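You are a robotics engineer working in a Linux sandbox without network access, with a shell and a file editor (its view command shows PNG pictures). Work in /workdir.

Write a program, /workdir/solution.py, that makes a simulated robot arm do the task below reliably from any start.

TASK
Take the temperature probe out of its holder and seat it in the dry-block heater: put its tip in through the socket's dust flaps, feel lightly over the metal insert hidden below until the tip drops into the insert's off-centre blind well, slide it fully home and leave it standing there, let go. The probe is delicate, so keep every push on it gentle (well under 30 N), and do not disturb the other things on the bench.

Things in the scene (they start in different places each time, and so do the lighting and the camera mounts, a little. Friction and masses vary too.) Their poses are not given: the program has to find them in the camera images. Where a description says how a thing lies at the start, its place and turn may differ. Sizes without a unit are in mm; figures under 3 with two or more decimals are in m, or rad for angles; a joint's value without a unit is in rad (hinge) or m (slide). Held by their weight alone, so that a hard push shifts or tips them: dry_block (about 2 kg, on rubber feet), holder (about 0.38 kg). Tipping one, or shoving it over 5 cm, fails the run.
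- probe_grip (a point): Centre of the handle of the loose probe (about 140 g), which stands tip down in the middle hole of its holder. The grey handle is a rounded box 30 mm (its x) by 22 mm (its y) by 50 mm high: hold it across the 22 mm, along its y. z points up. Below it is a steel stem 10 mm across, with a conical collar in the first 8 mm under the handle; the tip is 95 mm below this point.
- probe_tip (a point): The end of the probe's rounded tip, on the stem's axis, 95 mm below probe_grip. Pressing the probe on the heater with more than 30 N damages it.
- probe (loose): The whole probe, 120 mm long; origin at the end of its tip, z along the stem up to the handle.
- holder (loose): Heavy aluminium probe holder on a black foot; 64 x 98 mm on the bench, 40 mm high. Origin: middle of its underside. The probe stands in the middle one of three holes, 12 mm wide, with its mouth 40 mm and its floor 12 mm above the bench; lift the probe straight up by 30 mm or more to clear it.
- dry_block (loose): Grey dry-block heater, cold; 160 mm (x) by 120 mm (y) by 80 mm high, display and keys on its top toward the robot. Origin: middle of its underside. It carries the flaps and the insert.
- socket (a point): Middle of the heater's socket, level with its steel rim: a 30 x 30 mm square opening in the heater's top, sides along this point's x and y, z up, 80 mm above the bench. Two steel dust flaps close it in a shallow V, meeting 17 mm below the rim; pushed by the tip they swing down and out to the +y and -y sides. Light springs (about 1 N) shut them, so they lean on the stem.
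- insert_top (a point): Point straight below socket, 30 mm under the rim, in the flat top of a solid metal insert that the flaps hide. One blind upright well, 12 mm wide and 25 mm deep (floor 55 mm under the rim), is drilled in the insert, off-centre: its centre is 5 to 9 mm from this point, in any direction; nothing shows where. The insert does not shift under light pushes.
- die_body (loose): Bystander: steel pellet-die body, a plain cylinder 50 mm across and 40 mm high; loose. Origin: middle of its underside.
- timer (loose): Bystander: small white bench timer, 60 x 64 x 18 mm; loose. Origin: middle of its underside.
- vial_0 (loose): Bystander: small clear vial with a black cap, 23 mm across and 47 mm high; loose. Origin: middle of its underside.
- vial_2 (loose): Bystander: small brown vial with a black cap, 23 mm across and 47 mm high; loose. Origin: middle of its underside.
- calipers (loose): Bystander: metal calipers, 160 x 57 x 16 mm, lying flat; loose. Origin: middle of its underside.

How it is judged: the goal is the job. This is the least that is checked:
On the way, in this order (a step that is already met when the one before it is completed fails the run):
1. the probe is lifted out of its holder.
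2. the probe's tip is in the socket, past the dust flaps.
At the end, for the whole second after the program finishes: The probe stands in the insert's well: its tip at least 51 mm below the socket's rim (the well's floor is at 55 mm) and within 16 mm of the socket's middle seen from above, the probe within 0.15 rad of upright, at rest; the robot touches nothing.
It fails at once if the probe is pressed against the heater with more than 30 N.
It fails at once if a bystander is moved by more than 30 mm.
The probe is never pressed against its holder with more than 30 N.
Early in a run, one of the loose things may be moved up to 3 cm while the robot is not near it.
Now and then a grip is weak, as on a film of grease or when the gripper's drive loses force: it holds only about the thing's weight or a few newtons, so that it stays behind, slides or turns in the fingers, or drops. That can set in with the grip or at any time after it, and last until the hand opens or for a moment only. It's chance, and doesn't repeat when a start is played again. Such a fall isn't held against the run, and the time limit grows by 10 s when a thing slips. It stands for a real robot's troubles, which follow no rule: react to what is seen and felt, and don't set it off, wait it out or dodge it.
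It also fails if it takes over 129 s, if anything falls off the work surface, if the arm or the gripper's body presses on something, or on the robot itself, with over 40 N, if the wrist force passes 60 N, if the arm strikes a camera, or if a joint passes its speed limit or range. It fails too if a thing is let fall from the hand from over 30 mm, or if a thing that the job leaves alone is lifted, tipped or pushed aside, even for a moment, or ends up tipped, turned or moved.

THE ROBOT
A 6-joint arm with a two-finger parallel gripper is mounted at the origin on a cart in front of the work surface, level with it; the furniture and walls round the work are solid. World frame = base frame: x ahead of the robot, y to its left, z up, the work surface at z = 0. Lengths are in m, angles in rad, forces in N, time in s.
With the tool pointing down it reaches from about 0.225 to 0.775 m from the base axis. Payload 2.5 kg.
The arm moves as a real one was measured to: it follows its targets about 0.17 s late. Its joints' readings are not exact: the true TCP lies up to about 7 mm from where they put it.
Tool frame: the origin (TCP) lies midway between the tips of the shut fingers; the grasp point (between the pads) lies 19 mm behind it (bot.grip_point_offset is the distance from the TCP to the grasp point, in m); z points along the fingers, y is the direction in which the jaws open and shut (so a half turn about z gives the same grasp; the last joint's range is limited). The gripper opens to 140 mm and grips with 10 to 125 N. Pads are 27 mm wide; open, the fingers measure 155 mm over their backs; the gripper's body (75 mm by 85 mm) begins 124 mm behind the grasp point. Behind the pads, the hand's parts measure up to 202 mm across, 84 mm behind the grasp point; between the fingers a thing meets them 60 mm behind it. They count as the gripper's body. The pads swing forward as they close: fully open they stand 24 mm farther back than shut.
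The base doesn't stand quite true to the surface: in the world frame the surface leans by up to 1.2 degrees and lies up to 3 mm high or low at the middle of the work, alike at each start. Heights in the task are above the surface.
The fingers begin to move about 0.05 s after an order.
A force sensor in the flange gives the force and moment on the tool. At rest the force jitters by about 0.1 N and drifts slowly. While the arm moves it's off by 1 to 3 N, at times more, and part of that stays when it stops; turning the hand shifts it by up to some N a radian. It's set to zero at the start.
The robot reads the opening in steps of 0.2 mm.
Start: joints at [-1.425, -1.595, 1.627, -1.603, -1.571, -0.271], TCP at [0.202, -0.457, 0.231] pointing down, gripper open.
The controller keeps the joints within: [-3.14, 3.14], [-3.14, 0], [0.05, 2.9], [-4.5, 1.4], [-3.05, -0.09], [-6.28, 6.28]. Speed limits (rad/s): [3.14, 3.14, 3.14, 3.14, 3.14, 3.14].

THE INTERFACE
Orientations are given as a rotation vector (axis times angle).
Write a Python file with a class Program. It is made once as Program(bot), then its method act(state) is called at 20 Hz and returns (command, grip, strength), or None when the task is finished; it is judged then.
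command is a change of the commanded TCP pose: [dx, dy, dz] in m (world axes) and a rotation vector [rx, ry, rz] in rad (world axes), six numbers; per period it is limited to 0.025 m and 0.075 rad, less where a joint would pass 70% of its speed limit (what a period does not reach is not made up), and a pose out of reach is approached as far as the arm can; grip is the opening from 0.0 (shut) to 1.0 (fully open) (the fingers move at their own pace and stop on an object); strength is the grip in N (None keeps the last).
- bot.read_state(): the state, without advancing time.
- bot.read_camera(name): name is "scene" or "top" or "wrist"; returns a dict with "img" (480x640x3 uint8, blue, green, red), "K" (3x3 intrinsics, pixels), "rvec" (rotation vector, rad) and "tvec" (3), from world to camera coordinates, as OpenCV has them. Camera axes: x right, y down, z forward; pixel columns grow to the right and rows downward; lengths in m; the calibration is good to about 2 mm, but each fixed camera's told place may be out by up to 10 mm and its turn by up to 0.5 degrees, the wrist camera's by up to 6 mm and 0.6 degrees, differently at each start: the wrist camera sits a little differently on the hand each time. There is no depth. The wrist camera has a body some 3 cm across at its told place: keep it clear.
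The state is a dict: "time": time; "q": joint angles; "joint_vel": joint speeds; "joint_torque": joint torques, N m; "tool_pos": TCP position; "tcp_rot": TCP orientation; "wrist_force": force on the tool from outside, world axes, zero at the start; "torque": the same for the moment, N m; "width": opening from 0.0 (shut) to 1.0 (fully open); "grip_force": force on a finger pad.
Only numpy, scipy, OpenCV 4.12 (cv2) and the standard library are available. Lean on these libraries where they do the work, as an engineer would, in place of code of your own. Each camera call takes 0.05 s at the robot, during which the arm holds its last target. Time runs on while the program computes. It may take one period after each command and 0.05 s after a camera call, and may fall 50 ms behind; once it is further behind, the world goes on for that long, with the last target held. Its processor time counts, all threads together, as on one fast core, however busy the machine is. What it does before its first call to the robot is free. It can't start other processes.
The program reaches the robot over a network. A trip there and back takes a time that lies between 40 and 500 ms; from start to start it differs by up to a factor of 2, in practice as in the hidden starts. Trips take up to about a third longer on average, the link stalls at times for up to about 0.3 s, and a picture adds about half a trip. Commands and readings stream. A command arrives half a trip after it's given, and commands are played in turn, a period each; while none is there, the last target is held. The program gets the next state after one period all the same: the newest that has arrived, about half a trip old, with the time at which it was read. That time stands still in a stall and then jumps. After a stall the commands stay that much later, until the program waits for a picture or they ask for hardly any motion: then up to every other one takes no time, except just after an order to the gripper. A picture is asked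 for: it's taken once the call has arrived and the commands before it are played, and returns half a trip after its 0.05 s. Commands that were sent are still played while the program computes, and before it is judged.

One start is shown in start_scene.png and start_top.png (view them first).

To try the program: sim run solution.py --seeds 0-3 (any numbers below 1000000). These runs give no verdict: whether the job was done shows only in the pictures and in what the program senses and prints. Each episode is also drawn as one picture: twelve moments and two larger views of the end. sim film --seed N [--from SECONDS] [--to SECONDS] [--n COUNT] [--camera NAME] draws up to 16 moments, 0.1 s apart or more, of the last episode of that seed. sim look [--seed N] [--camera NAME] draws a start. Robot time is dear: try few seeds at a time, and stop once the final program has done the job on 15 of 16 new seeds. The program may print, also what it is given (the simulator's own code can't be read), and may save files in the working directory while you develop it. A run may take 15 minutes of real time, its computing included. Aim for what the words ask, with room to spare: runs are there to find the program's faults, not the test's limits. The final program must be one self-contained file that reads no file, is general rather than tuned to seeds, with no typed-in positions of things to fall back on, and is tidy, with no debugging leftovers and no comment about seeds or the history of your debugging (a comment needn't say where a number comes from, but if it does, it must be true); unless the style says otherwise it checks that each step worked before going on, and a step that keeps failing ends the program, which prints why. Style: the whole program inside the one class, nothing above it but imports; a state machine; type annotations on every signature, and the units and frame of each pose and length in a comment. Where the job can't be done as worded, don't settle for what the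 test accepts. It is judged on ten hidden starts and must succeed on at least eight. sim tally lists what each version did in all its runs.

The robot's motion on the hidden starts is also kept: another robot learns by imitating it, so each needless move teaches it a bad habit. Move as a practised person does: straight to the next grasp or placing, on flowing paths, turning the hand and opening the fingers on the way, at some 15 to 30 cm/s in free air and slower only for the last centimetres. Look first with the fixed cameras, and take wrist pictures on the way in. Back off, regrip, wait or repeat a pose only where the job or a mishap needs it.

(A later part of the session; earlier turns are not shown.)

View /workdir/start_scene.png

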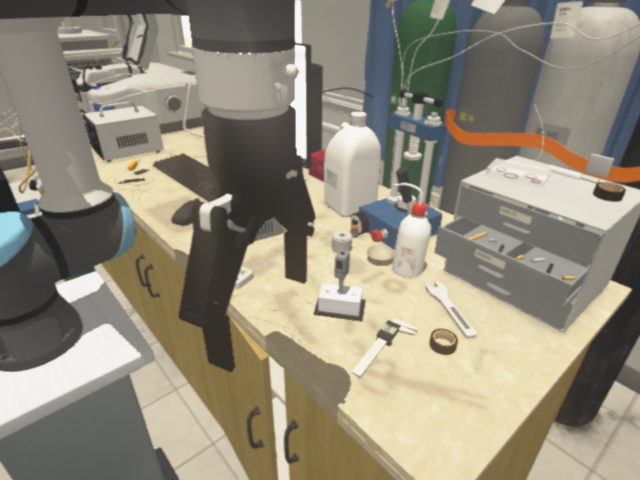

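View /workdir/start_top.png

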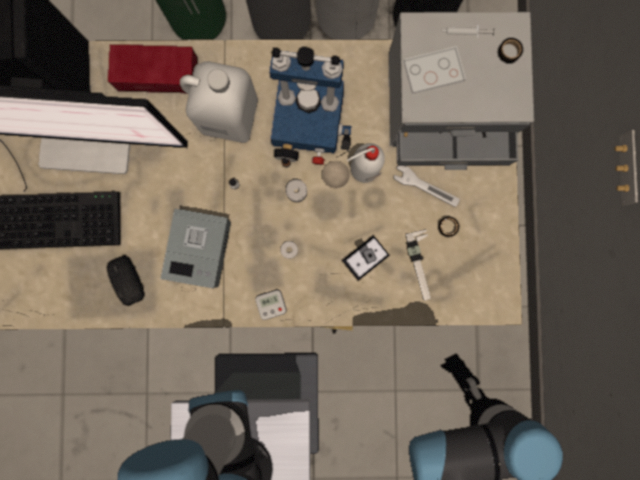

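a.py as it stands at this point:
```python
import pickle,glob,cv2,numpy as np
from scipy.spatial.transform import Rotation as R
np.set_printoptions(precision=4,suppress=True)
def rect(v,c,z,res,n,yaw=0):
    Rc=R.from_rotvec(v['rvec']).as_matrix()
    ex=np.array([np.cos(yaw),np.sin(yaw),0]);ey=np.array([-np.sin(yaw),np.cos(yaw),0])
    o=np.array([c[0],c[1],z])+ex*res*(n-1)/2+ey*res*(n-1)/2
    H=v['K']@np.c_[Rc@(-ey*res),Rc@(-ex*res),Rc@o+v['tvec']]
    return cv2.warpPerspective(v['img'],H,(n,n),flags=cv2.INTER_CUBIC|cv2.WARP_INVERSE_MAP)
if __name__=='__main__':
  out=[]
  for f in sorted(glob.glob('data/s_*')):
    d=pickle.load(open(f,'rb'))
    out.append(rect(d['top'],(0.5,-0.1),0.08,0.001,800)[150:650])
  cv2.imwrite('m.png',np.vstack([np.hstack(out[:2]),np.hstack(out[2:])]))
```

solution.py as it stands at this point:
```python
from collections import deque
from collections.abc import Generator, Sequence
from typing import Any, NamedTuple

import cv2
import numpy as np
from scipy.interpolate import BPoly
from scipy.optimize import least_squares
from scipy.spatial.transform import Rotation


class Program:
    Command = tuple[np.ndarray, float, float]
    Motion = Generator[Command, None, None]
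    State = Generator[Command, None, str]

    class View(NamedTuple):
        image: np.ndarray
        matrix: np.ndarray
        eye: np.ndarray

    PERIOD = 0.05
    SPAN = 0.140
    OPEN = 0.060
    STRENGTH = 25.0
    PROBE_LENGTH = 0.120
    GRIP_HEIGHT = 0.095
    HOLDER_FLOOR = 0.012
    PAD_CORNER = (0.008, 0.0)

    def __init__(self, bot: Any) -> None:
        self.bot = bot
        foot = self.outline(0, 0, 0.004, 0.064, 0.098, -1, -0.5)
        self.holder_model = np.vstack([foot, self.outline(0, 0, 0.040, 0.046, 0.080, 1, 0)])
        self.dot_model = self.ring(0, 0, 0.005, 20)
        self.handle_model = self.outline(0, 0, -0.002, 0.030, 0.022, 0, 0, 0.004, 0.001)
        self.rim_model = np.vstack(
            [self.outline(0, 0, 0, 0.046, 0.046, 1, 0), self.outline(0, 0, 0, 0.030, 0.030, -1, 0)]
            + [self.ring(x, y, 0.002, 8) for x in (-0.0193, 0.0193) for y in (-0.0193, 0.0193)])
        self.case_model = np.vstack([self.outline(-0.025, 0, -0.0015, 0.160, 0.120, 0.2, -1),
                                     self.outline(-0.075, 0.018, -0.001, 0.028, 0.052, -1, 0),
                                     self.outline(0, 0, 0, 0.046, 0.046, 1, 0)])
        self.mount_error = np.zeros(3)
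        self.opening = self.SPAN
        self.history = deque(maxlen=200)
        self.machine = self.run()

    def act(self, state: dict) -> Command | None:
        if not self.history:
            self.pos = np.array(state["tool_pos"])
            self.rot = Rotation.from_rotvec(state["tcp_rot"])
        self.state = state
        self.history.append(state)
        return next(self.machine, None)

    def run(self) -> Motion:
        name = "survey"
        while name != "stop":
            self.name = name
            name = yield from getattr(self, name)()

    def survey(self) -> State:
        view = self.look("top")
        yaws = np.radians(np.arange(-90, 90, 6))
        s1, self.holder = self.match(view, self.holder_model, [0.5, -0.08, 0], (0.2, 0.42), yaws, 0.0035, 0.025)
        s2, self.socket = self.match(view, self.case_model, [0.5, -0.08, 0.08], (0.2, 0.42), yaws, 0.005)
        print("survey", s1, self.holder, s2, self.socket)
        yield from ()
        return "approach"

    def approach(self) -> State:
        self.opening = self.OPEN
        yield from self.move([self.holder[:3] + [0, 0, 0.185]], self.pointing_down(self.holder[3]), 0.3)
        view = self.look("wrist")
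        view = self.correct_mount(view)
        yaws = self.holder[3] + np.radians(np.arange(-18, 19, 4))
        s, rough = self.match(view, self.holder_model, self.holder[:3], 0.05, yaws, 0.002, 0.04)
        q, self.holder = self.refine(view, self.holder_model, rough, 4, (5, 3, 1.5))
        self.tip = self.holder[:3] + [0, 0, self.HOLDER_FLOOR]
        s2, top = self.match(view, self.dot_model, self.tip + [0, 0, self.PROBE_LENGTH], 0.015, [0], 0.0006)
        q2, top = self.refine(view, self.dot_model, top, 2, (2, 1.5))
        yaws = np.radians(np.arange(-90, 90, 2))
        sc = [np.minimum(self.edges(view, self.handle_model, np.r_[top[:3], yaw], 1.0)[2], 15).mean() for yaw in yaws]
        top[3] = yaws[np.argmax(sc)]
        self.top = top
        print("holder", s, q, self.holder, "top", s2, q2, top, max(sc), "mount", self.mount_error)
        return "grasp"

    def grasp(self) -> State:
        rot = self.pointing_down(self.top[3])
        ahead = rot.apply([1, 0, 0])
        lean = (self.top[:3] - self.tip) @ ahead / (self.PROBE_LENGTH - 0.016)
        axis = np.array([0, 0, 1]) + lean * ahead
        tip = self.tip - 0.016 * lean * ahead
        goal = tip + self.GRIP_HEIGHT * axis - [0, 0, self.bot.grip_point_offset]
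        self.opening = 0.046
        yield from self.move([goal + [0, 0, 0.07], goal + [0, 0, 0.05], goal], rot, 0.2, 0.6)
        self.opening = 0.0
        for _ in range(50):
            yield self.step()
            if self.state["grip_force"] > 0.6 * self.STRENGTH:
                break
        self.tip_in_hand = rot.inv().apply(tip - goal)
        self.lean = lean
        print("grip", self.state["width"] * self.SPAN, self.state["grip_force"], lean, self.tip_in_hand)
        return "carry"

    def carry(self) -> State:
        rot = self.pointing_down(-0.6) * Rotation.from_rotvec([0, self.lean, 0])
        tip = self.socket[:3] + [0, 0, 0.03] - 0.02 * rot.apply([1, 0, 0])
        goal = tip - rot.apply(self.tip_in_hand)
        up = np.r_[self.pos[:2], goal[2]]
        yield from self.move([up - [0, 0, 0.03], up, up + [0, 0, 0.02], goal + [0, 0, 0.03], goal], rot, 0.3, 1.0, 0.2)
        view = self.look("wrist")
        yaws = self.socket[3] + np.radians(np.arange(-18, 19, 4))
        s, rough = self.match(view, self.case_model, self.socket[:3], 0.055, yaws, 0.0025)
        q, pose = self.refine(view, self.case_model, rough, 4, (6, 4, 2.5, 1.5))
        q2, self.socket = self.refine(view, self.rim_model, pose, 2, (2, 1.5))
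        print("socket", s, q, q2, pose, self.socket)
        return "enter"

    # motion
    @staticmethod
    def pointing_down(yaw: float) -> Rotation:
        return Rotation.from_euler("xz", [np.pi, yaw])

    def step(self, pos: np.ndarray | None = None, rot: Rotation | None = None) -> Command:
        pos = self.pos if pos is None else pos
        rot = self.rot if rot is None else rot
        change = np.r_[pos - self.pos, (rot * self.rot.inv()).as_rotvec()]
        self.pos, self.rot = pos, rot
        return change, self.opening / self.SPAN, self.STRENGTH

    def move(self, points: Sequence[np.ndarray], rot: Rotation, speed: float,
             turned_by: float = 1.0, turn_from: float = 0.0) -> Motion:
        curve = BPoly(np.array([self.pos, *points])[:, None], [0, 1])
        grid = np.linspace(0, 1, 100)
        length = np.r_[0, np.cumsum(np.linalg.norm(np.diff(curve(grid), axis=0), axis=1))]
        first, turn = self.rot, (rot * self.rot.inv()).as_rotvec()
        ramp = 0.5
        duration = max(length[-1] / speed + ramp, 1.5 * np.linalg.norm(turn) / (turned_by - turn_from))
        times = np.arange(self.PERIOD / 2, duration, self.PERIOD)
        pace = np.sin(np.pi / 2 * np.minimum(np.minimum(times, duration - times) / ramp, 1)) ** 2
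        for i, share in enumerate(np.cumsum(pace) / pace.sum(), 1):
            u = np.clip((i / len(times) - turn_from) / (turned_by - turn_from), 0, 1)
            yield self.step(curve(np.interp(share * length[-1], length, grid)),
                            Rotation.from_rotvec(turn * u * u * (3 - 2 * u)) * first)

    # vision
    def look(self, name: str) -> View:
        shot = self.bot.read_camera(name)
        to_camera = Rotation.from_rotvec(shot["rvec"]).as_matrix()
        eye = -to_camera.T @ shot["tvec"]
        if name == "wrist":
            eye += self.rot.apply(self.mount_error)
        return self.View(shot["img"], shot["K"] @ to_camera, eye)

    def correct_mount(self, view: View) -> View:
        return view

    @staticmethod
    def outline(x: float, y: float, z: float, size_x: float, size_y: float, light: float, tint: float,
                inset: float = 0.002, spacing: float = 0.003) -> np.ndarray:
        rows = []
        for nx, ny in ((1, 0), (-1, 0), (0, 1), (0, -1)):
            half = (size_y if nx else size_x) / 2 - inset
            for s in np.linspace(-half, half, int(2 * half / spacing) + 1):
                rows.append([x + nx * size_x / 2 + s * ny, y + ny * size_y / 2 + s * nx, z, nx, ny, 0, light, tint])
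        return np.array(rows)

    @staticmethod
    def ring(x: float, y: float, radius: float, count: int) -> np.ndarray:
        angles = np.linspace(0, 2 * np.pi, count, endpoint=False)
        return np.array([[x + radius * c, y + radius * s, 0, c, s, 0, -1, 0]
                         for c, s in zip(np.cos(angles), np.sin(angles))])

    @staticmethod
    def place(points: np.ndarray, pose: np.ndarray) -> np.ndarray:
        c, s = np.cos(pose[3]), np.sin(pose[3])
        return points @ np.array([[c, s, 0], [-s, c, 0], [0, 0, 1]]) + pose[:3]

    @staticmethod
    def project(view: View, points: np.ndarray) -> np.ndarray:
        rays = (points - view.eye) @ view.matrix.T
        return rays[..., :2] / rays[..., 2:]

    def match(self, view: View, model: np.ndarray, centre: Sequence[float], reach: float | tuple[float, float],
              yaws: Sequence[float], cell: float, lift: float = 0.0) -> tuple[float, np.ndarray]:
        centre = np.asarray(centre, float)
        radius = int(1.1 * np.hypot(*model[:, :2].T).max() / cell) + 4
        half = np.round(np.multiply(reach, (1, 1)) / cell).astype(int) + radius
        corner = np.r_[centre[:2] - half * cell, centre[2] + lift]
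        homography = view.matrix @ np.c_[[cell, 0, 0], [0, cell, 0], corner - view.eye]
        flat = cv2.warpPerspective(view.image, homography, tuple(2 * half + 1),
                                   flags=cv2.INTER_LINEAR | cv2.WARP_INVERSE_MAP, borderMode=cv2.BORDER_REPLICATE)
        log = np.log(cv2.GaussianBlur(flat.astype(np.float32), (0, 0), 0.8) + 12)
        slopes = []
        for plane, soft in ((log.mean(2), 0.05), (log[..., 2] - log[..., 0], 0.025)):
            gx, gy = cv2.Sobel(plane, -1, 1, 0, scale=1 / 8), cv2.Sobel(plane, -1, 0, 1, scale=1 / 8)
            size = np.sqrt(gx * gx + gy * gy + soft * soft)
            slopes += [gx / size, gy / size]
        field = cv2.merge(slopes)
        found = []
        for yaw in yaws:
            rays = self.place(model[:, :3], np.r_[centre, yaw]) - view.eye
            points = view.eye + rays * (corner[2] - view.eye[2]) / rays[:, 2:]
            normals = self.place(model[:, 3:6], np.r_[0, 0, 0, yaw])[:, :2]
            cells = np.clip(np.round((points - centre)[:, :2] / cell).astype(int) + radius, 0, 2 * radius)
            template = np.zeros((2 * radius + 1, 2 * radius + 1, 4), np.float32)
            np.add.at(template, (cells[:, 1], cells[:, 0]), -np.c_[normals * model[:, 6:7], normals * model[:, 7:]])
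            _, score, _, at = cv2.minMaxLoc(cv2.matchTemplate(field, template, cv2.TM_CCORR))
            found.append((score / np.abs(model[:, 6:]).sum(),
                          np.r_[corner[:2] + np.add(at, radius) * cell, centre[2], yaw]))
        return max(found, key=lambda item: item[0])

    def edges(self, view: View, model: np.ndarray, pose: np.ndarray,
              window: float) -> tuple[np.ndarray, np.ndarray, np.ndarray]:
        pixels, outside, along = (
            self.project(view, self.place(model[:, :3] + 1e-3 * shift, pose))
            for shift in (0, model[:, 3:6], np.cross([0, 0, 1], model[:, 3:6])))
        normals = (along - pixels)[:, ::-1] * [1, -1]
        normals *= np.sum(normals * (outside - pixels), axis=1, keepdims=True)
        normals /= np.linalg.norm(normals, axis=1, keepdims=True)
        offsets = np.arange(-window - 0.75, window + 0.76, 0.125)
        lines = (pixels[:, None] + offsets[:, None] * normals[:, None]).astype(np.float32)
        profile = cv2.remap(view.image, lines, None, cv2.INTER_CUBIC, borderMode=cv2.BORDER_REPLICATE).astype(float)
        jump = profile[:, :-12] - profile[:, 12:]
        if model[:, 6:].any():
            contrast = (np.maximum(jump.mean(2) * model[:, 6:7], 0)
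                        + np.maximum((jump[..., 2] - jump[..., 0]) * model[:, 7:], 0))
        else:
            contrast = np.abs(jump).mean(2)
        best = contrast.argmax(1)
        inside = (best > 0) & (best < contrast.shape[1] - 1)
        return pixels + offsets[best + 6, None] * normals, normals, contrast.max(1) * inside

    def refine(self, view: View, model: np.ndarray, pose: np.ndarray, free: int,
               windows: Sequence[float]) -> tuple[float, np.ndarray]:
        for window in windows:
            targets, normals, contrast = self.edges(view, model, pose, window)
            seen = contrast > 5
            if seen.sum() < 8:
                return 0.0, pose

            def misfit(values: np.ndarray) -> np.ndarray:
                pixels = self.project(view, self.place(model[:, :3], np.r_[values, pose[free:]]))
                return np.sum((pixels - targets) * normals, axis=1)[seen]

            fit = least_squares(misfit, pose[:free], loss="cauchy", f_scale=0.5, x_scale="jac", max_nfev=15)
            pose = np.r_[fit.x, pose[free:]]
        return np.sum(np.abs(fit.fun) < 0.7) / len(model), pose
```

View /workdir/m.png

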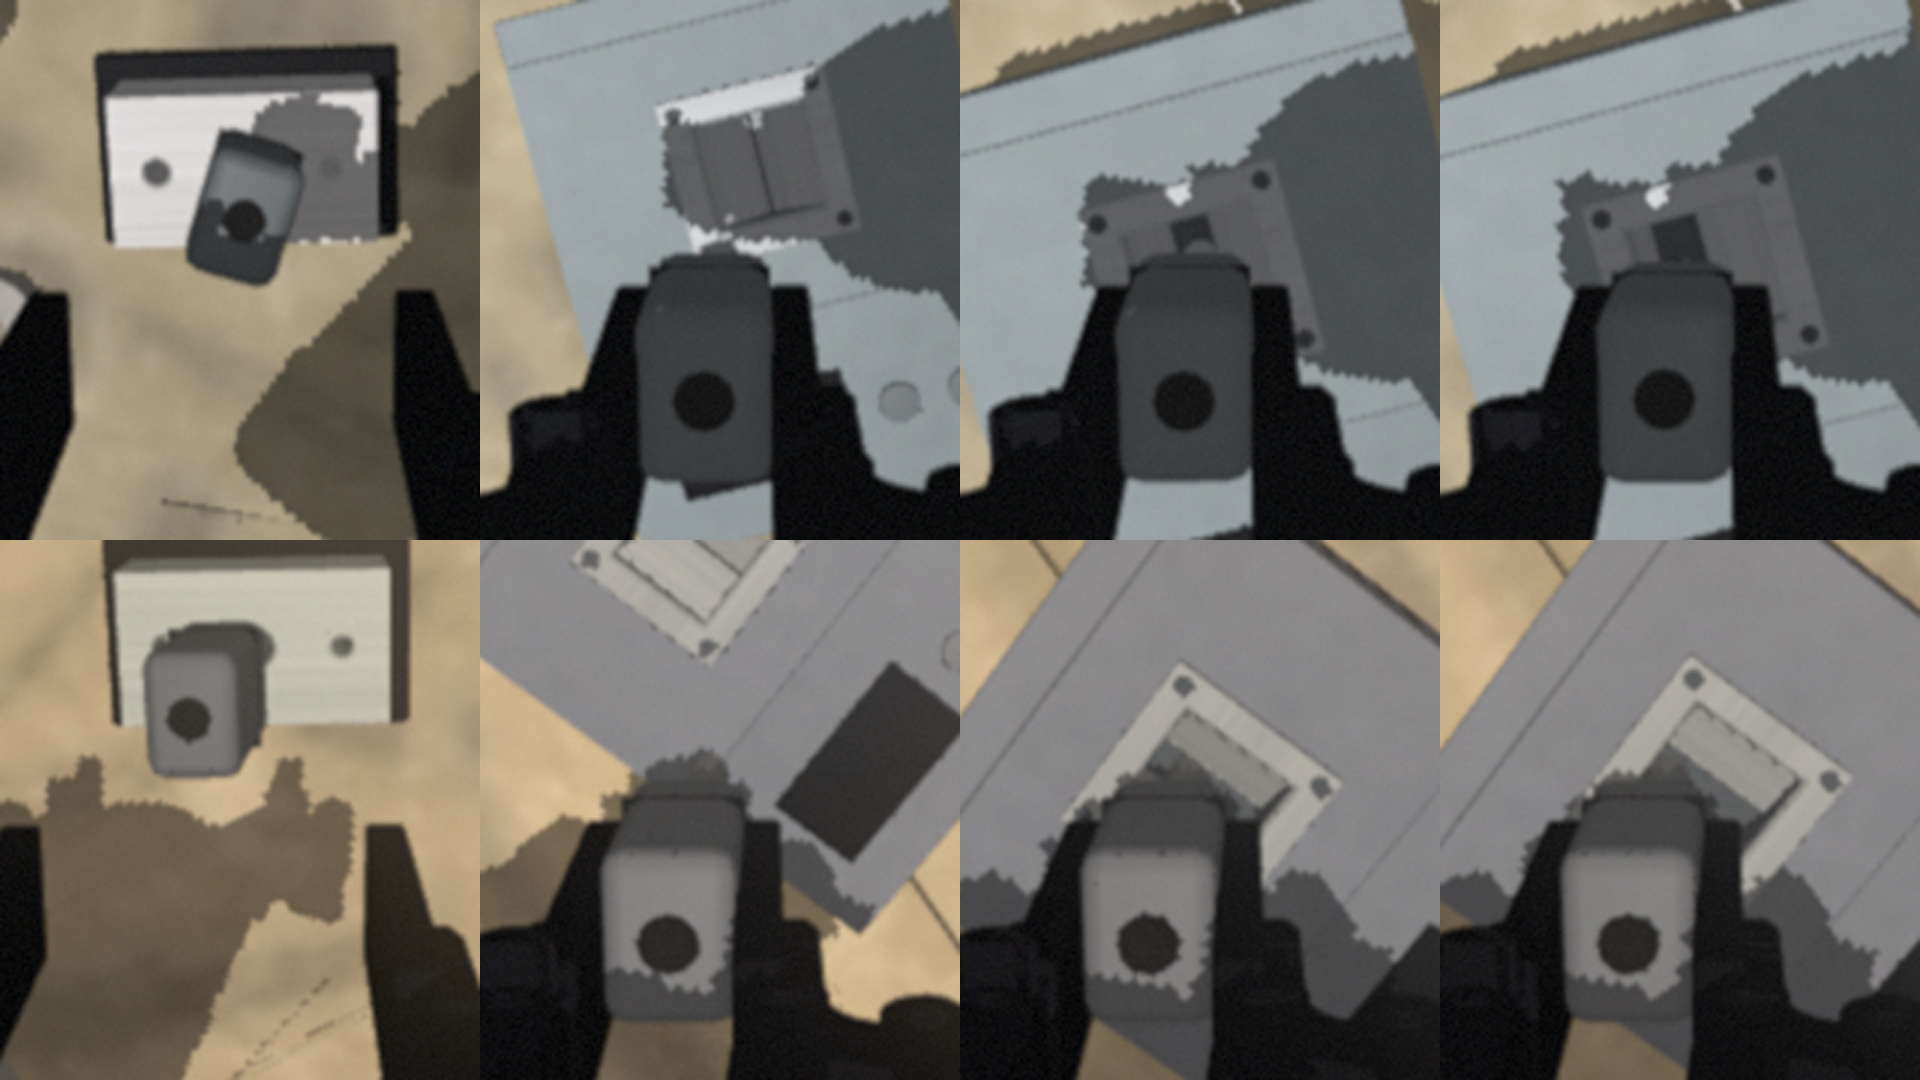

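```bash
cd /workdir; cat > t3.py <<'E'
import pickle,numpy as np,cv2
from solution import Program as P
from scipy.spatial.transform import Rotation as R
from a import rect
np.set_printoptions(precision=4,suppress=True)
p=P(None)
def view(s):
    Rc=R.from_rotvec(s['rvec']).as_matrix();eye=-Rc.T@s['tvec']
    Rt=Rc.T@np.array([[0,-.9693,-.246],[1,0,0],[0,-.246,.9693]]).T
    return P.View(s['img'],s['K']@Rc,eye),eye-Rt@[.0819,.012,-.224],np.arctan2(Rt[1,0],Rt[0,0])
def pads(w):
    rows=[]
    for s in(-1,1):
        rows+=[[x,s*w/2,0,0,-s,0,-1,0] for x in np.linspace(-.008,.011,10)]+[[.0135,s*(w/2+y),0,1,0,0,-1,0] for y in np.linspace(.0015,.005,5)]
    return np.array(rows)
ims=[]
for i in ('e26b12','0cf3cd','eaed40'):
    for f,ks in (('w',(1,3,5)),('r',(1,))):
        try: L=pickle.load(open(f'data/{f}_{i}.pkl','rb'))[0]
        except: continue
        for k in ks:
            v,t,yaw=view(L[k]);w=L[k]['st']['width']*.14;m=pads(w)
            s,r=p.match(v,m,t+[0,0,.004],.01,[yaw],.0007);q,r=p.refine(v,m,r,3,(4,2,1.5))
            print(i,w,s,q,R.from_rotvec([0,0,-yaw]).apply(r[:3]-t))
            if k==1 and f=='w': ims.append(rect(L[k],t,r[2],.0002,600,yaw))
cv2.imwrite('m.png',np.hstack(ims))
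for i in ('e26b12','0cf3cd','eaed40','b702d9'):
    d=pickle.load(open(f'data/s_{i}.pkl','rb'));v,t,yaw=view(d['wrist']);m=pads(.14)
    s,r=p.match(v,m,t+[0,0,.024],.012,[yaw],.0007);q,r=p.refine(v,m,r,3,(4,2,1.5));print(i,s,q,R.from_rotvec([0,0,-yaw]).apply(r[:3]-t))
E
python3 t3.py
```

View /workdir/m.png

```text
e26b12 0.062928 0.9597108205159505 0.9333333333333333 [-0.004  -0.0013  0.0079]
e26b12 0.062928 0.9797426223754883 0.9666666666666667 [-0.0041 -0.0012  0.0078]
e26b12 0.022059000000000002 0.9925692240397136 0.9333333333333333 [-0.0035 -0.0012  0.0055]
e26b12 0.060021000000000005 0.9840679804484049 0.9 [-0.004  -0.0012  0.0073]
0cf3cd 0.062928 0.9806641896565755 1.0 [-0.0033  0.0042  0.0065]
0cf3cd 0.062928 0.9829922358194987 0.9666666666666667 [-0.0032  0.0042  0.0064]
0cf3cd 0.022059000000000002 0.8681233088175456 0.8 [-0.0064  0.0054 -0.006 ]
0cf3cd 0.060021000000000005 0.984576161702474 0.9666666666666667 [-0.0033  0.0042  0.006 ]
eaed40 0.062928 0.9918118794759114 1.0 [-0.0049 -0.0013  0.0053]
eaed40 0.062928 0.9734048207600912 0.9666666666666667 [-0.0048 -0.0013  0.0054]
eaed40 0.022059000000000002 0.9849960327148437 0.9333333333333333 [-0.0051 -0.0012  0.002 ]
e26b12 0.8910584767659505 0.8 [-0.0048 -0.0012  0.0271]
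0cf3cd 0.9376227060953776 1.0 [-0.0038  0.0042  0.0261]
eaed40 0.9851464589436849 0.8333333333333334 [-0.0048 -0.0012  0.0241]
b702d9 0.7203017552693685 0.9666666666666667 [-0.0008  0.0002  0.0279]
```

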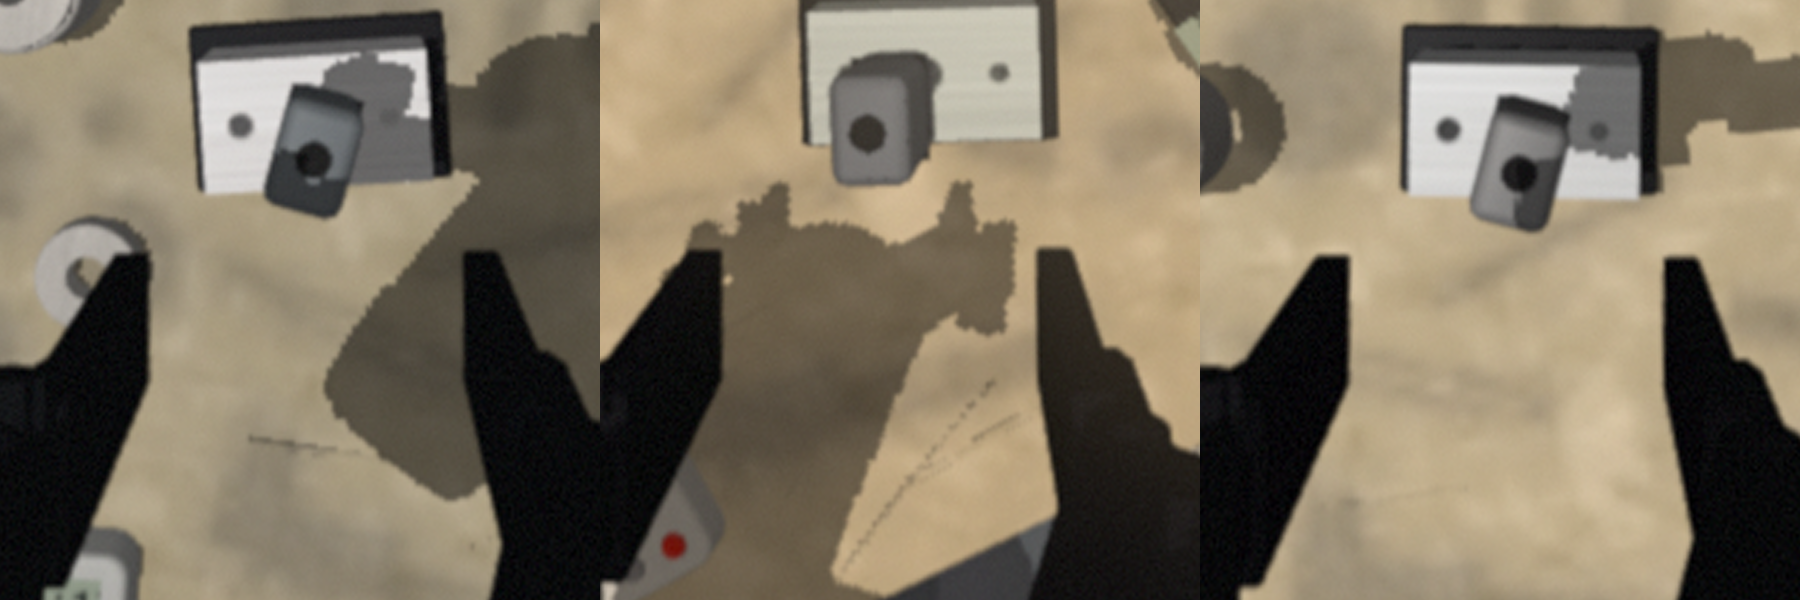

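```bash
cd /workdir; python3 - <<'E'
s=open('solution.py').read()
a=s.index('    def run(self)');b=s.index('    # motion')
s=s[:a]+'''    def run(self) -> Motion:
        name = "survey"
        while name != "stop":
            self.name = name
            steps = getattr(self, name)()
            try:
                while not (self.holding and self.gap < 0.017):
                    yield next(steps)
                self.holding, name = False, "lost"
            except StopIteration as end:
                name = end.value

    def lost(self) -> State:
        print("LOST")
        for _ in range(15):
            yield self.step()
        self.look("wrist"); self.look("top"); self.look("scene")
        return "stop"

    def survey(self) -> State:
        view = self.look("top")
        yaws = np.radians(np.arange(-90, 90, 6))
        s1, self.holder = self.match(view, self.holder_model, [0.5, -0.08, 0], (0.2, 0.42), yaws, 0.0035, 0.025)
        s2, self.socket = self.match(view, self.case_model, [0.5, -0.08, 0.08], (0.2, 0.42), yaws, 0.005)
        print("survey", s1, self.holder, s2, self.socket)
        yield from ()
        return "approach"

    def approach(self) -> State:
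        self.opening = self.OPEN
        yield from self.move([self.holder[:3] + [0, 0, 0.185]], self.pointing_down(self.holder[3]), 0.3)
        view = self.correct_mount(self.look("wrist"))
        yaws = self.holder[3] + np.radians(np.arange(-18, 19, 4))
        s, rough = self.match(view, self.holder_model, self.holder[:3], 0.05, yaws, 0.002, 0.04)
        q, self.holder = self.refine(view, self.holder_model, rough, 4, (5, 3, 1.5))
        self.tip = self.holder[:3] + [0, 0, self.HOLDER_FLOOR]
        s2, top = self.match(view, self.dot_model, self.tip + [0, 0, self.PROBE_LENGTH], 0.015, [0], 0.0006)
        q2, top = self.refine(view, self.dot_model, top, 2, (2, 1.5))
        yaws = np.radians(np.arange(-90, 90, 2))
        sc = [np.minimum(self.edges(view, self.handle_model, np.r_[top[:3], yaw], 1.0)[2], 15).mean() for yaw in yaws]
        top[3] = yaws[np.argmax(sc)]
        self.top = top
        print("holder %.2f %.2f" % (s, q), self.holder, "top %.2f %.2f %.1f" % (s2, q2, max(sc)), top, "mount", self.mount_error)
        return "grasp"

    def grasp(self) -> State:
        rot = self.pointing_down(self.top[3])
        ahead = rot.apply([1, 0, 0])
        lean = (self.top[:3] - self.tip) @ ahead / (self.PROBE_LENGTH - 0.016)
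        axis = np.array([0, 0, 1]) + lean * ahead
        tip = self.tip - 0.016 * lean * ahead
        goal = tip + self.GRIP_HEIGHT * axis - [0, 0, self.bot.grip_point_offset]
        self.opening = 0.050
        yield from self.move([goal + [0, 0, 0.07], goal + [0, 0, 0.05], goal], rot, 0.2, 0.6)
        yield self.step()
        self.opening = 0.0
        for _ in range(50):
            yield self.step()
            if self.state["grip_force"] > 0.6 * self.STRENGTH:
                break
        self.tip_in_hand = rot.inv().apply(tip - goal)
        self.axis_in_hand = rot.inv().apply(axis)
        self.lean = lean
        self.holding = True
        print("grip %.4f %.1f %.3f" % (self.gap, self.state["grip_force"], lean), self.tip_in_hand)
        return "carry"

    def carry(self) -> State:
        rot = self.pointing_down(-0.6) * Rotation.from_rotvec([0, self.lean, 0])
        tip = self.socket[:3] + [0, 0, 0.03] - 0.02 * rot.apply([1, 0, 0])
        goal = tip - rot.apply(self.tip_in_hand)
        up = np.r_[self.pos[:2], goal[2]]
        yield from self.move([up - [0, 0, 0.03], up, up + [0, 0, 0.02], goal + [0, 0, 0.02], goal], rot, 0.28, 1.0, 0.25)
        view = self.look("wrist")
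        yaws = self.socket[3] + np.radians(np.arange(-18, 19, 4))
        s, rough = self.match(view, self.case_model, self.socket[:3], 0.055, yaws, 0.0025)
        q, pose = self.refine(view, self.case_model, rough, 4, (6, 4, 2.5, 1.5))
        q2, self.socket = self.refine(view, self.rim_model, pose, 2, (2, 1.5))
        print("socket %.2f %.2f %.2f" % (s, q, q2), pose, self.socket)
        self.slippage(view)
        return "enter"

    def slippage(self, view):
        top = view.tcp + view.hand.apply(self.tip_in_hand + self.PROBE_LENGTH * self.axis_in_hand)
        s, found = self.match(view, self.dot_model, top, 0.02, [0], 0.0006)
        q, found = self.refine(view, self.dot_model, found, 2, (2, 1.5))
        q, f3 = self.refine(view, self.dot_model, found, 3, (2, 1.5))
        print("  dot %.2f %.2f" % (s, q), view.hand.inv().apply(found[:3] - top), view.hand.inv().apply(f3[:3] - top))

    def enter(self) -> State:
        over = self.socket[:3] - self.rot.apply(self.tip_in_hand)
        yield from self.move([over + [0, 0, 0.025], over + [0, 0, 0.01], over - [0, 0, 0.021]], self.rot, 0.12)
        unloaded = []
        while self.depth < 0.022:
            yield self.press(self.PRELOAD, loaded=False)
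            if self.depth > 0.012:
                unloaded.append(self.state["wrist_force"])
            if self.state["time"] > 100: return "stop"
        self.tare = np.median(unloaded, axis=0)
        while self.force[2] < 3.5:
            yield self.press(self.PRELOAD)
            if self.depth > 0.037:
                self.insert_depth = 0.030
                return "seat"
        self.insert_depth = self.depth
        print("insert at %.4f" % self.depth)
        return "feel"

    def feel(self) -> State:
        for _ in range(8):
            yield self.press(self.PRELOAD)
        self.insert_depth = level = self.depth
        centre = self.socket[:2] - self.rot.apply(self.tip_in_hand)[:2]
        angles = np.linspace(0, 7 * np.pi, 700)
        radii = np.interp(angles / np.pi, [0, 0.4, 2.3, 2.6, 4.5, 4.9, 7], [0, 0.007, 0.007, 0.0095, 0.0095, 0.004, 0.004])
        path = centre + radii[:, None] * np.c_[np.cos(angles + self.socket[3]), np.sin(angles + self.socket[3])]
        length = np.r_[0, np.cumsum(np.linalg.norm(np.diff(path, axis=0), axis=1))]
        path = np.c_[tuple(np.interp(np.arange(0, length[-1], 0.007 * self.PERIOD), length, c) for c in path.T)]
        for i, point in enumerate(path):
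            height = self.socket[2] - level - self.PRELOAD / self.STIFFNESS - self.rot.apply(self.tip_in_hand)[2]
            yield self.step(np.r_[point, np.clip(height, self.pos[2] - 2e-4, self.pos[2] + 2e-4)])
            if self.depth > level + 0.00045 and self.force[2] < 0.5 * self.PRELOAD:
                first = max(i - 30, 0)
                at = first + np.linalg.norm(path[first:i + 1] - self.state["tool_pos"][:2], axis=1).argmin()
                self.well = path[min(at + 7, len(path) - 1)]
                self.insert_depth = level
                print("dip", i, at, self.well - centre, "level %.4f" % level)
                return "seat"
            level += (self.depth - level) * self.PERIOD / 1.5
        return "stop"

    def seat(self) -> State:
        aim = self.pos[:2].copy() if self.well is None else self.well.copy()
        deepest, since = self.depth, self.state["time"]
        while self.state["time"] < since + 3:
            side = self.force[:2]
            size = np.linalg.norm(side)
            aim += side / size * max(size - 0.5, 0) * 0.0004 * self.PERIOD
            floor = self.insert_depth + 0.025
            yield self.press(8.0, aim, limit=floor + 0.003)
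            if self.depth > floor - 0.003 and self.force[2] > 4:
                print("floor %.4f" % self.depth, self.force, self.pos[:2] + self.rot.apply(self.tip_in_hand)[:2] - self.socket[:2])
                return "release"
            if self.depth > deepest + 0.0004:
                deepest, since = self.depth, self.state["time"]
        print("STUCK", self.depth, self.force)
        self.slippage(self.look("wrist")); self.look("scene")
        return "stop"

    def release(self) -> State:
        self.holding = False
        self.opening = self.OPEN
        rest = self.socket[2] - self.depth - self.rot.apply(self.tip_in_hand)[2]
        for _ in range(6):
            yield self.step(np.r_[self.pos[:2], min(rest, self.pos[2] + 0.001)])
        yield from self.move([self.pos + [0, 0, 0.085]], self.rot, 0.2)
        view = self.look("wrist")
        s, found = self.match(view, self.dot_model, self.socket[:3] + [0, 0, 0.065], 0.028, [0], 0.0006)
        q, found = self.refine(view, self.dot_model, found, 3, (2, 1.5))
        print("final %.2f %.2f" % (s, q), found[:3] - self.socket[:3])
        return "stop"

    @property
    def gap(self) -> float:
        return self.state["width"] * self.SPAN

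    @property
    def force(self) -> np.ndarray:
        recent = [self.history[-i]["wrist_force"] for i in (1, 2)]
        return np.mean(recent, axis=0) - self.tare

    @property
    def depth(self) -> float:
        tip = self.state["tool_pos"][2] + self.rot.apply(self.tip_in_hand)[2]
        give = 0 if self.tare is None else max(self.force[2], 0) / self.GRIP_STIFFNESS
        return self.socket[2] - tip - give

    def press(self, load: float, aim: np.ndarray | None = None, loaded: bool = True, limit: float = 1.0) -> Command:
        touching = loaded and self.force[2] > 2.0
        depth = min(self.depth + (load / self.STIFFNESS if touching else self.LEAD), limit)
        change = self.socket[2] - depth - self.rot.apply(self.tip_in_hand)[2] - self.pos[2]
        if not touching:
            change = min(change, 0)
        side = np.zeros(2) if aim is None else np.clip((aim - self.pos[:2]) / 2, -4e-4, 4e-4)
        return self.step(self.pos + np.r_[side, change * (0.4 if touching else 0.2)])

'''+s[b:]
a=s.index('    def look(');b=s.index('    @staticmethod\n    def outline')
s=s[:a]+'''    def look(self, name: str) -> View:
        shot = self.bot.read_camera(name)
        camera = Rotation.from_rotvec(shot["rvec"]).inv()
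        eye = -camera.apply(shot["tvec"])
        hand = camera * self.CAMERA_TURN.inv()
        tcp = eye - hand.apply(self.CAMERA_PLACE)
        if name == "wrist":
            eye += hand.apply(self.mount_error)
        return self.View(shot["img"], shot["K"] @ camera.inv().as_matrix(), eye, tcp, hand)

    def correct_mount(self, view: View) -> View:
        ahead = view.hand.apply([1, 0, 0])
        expected = view.tcp + [0, 0, self.PAD_SETBACK]
        _, pads = self.match(view, self.pad_model, expected, 0.01, [np.arctan2(ahead[1], ahead[0])], 0.0007)
        share, pads = self.refine(view, self.pad_model, pads, 3, (4, 2, 1.5))
        error = expected - pads[:3]
        if share < 0.7 or np.linalg.norm(error) > 0.011:
            print("NO PADS", share, error)
            return view
        self.mount_error = self.mount_error + view.hand.inv().apply(error)
        return view._replace(eye=view.eye + error)

'''+s[b:]
s=s.replace('''        eye: np.ndarray
''','''        eye: np.ndarray
        tcp: np.ndarray
        hand: Rotation
''').replace('''    PAD_CORNER = (0.008, 0.0)
''','''    PAD_SETBACK = 0.005
    CAMERA_PLACE = (0.0819, 0.012, -0.224)
    CAMERA_TURN = Rotation.from_euler("zy", [np.pi / 2, -0.2486])
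    STIFFNESS = 6500.0
    GRIP_STIFFNESS = 13000.0
    PRELOAD = 6.0
    LEAD = 0.003
''').replace('''        self.mount_error = np.zeros(3)
''','''        self.pad_model = np.array(
            [[x, side * self.OPEN / 2, 0, 0, -side, 0, -1, 0] for side in (-1, 1) for x in np.linspace(-0.008, 0.011, 10)]
            + [[0.0135, side * (self.OPEN / 2 + y), 0, 1, 0, 0, -1, 0] for side in (-1, 1) for y in np.linspace(0.0015, 0.005, 5)])
        self.mount_error = np.zeros(3)
        self.holding = False
        self.tare = None
        self.well = None
''').replace("0.040, 0.046, 0.080","0.040, 0.0464, 0.0805")
open('solution.py','w').write(s)
from solution import Program
print(Program.CAMERA_TURN.as_matrix())
E
cat solution.py wrap.py > dev.py; sim run dev.py --seeds 2-5
```

```text
[[ 1.66533454e-16 -9.69257838e-01 -2.46047240e-01]
 [ 1.00000000e+00  1.66533454e-16  0.00000000e+00]
 [ 4.16333634e-17 -2.46047240e-01  9.69257838e-01]]
seed 2: ran (28.6 s, 0.32 s of it while the program computed)
  peaks (forces smoothed over 0.04 s; joint_speed as a share of its limit): {'wrist_N': 14.13, 'joint_speed': 0.23}
  printed:
    survey 0.7809009472858857 [ 0.5945 -0.283   0.     -0.1047] 0.6536828108367548 [ 0.565   0.1     0.08   -0.3142]
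    0.00 approach eaed40
    holder 0.70 0.72 [ 0.5895 -0.2885  0.0036 -0.1254] top 0.97 1.00 14.6 [ 0.5982 -0.2907  0.1356 -0.3491] mount [ 0.0049 -0.0013 -0.0003]
    2.66 grasp eaed40
    grip 0.0214 26.8 0.086 [-0.0081 -0.      0.0762]
    4.86 carry eaed40
    socket 0.61 0.64 0.81 [ 0.5761  0.1137  0.0788 -0.2856] [ 0.5758  0.1142  0.0788 -0.2856]
      dot 0.98 1.00 [-0.0001 -0.0003 -0.    ] [-0.0034 -0.0007  0.0072]
    7.03 enter eaed40
    insert at 0.0285
    11.62 feel eaed40
    dip 117 104 [ 0.0039 -0.0058] level 0.0286
    17.97 seat eaed40
    floor 0.0535 [-0.9494  0.13    5.3601] [ 0.0055 -0.0057]
    25.27 release eaed40
    final 0.95 1.00 [ 0.0025 -0.0029  0.0496]
seed 3: ran (29.52 s, 0.31 s of it while the program computed)
  peaks (forces smoothed over 0.04 s; joint_speed as a share of its limit): {'wrist_N': 14.35, 'joint_speed': 0.2}
  printed:
    survey 0.8418586699299793 [ 0.4615 -0.22    0.     -0.6283] 0.6923191970862321 [0.6    0.02   0.08   0.1047]
    0.00 approach b702d9
    holder 0.62 0.68 [ 0.4659 -0.2138  0.0036 -0.6086] top 0.97 0.80 8.4 [ 0.473  -0.2196  0.1356 -0.6283] mount [0.0007 0.0002 0.0032]
    2.50 grasp b702d9
    grip 0.0214 27.3 0.089 [-0.0084 -0.      0.0762]
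    5.05 carry b702d9
    socket 0.57 0.75 0.75 [0.6263 0.0207 0.0805 0.062 ] [0.6261 0.0211 0.0805 0.062 ]
      dot 0.97 1.00 [0.0005 0.0002 0.    ] [-0.0031 -0.0003  0.0081]
    6.82 enter b702d9
    insert at 0.0277
    11.96 feel b702d9
    dip 114 101 [ 0.0049 -0.0049] level 0.0277
    18.12 seat b702d9
    floor 0.0527 [-0.5713  0.3684  4.2932] [ 0.006  -0.0042]
    25.97 release b702d9
    final 0.97 1.00 [ 0.0032 -0.0004  0.045 ]
seed 4: ran (25.36 s, 0.33 s of it while the program computed)
  peaks (forces smoothed over 0.04 s; joint_speed as a share of its limit): {'wrist_N': 18.64, 'joint_speed': 0.27}
  printed:
    survey 0.824375833218523 [ 0.5105 -0.283   0.     -0.3142] 0.613623431129177 [ 0.615   0.11    0.08   -0.3142]
    0.00 approach 4f83ee
    holder 0.67 0.89 [ 0.5232 -0.2879  0.0048 -0.3211] top 0.96 0.95 9.5 [ 0.5325 -0.2907  0.1368 -0.2443] mount [-0.0002  0.0001 -0.0046]
    2.37 grasp 4f83ee
    grip 0.0214 27.5 0.093 [-0.0089 -0.      0.0762]
    4.58 carry 4f83ee
    socket 0.50 0.67 0.69 [ 0.6464  0.1065  0.0798 -0.2829] [ 0.6463  0.1069  0.0798 -0.2829]
      dot 0.95 1.00 [0.003  0.001  0.0003] [-0.0029 -0.0003  0.0148]
    6.77 enter 4f83ee
    insert at 0.0211
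    9.74 feel 4f83ee
    dip 109 100 [ 0.0027 -0.0065] level 0.0213
    15.67 seat 4f83ee
    floor 0.0462 [-0.7766  0.1961  5.4612] [ 0.0041 -0.0061]
    22.16 release 4f83ee
    final 0.95 1.00 [ 0.0029 -0.0043  0.0509]
seed 5: stopped at 4.65 s: the force at the wrist passed 60 N (4.65 s, 0.31 s of it while the program computed)
  peaks (forces smoothed over 0.04 s; joint_speed as a share of its limit): {'wrist_N': 65.31, 'joint_speed': 0.21}
  printed:
    survey 0.8602607062248768 [ 0.423  -0.1885  0.     -0.3142] 0.70363859190558 [ 0.605   0.105   0.08   -0.1047]
    0.00 approach 0fc6e2
    holder 0.68 0.72 [ 0.4246 -0.1938  0.005  -0.3379] top 0.96 0.55 7.4 [ 0.4257 -0.181   0.137  -0.2094] mount [-0.0037 -0.0015 -0.0018]
    2.48 grasp 0fc6e2
seed 2 drawn, picture: /workdir/pics/film_13_2.png
seed 3 drawn, picture: /workdir/pics/film_13_3.png
seed 4 drawn, picture: /workdir/pics/film_13_4.png
seed 5 drawn, picture: /workdir/pics/film_13_5.png
4 run
```

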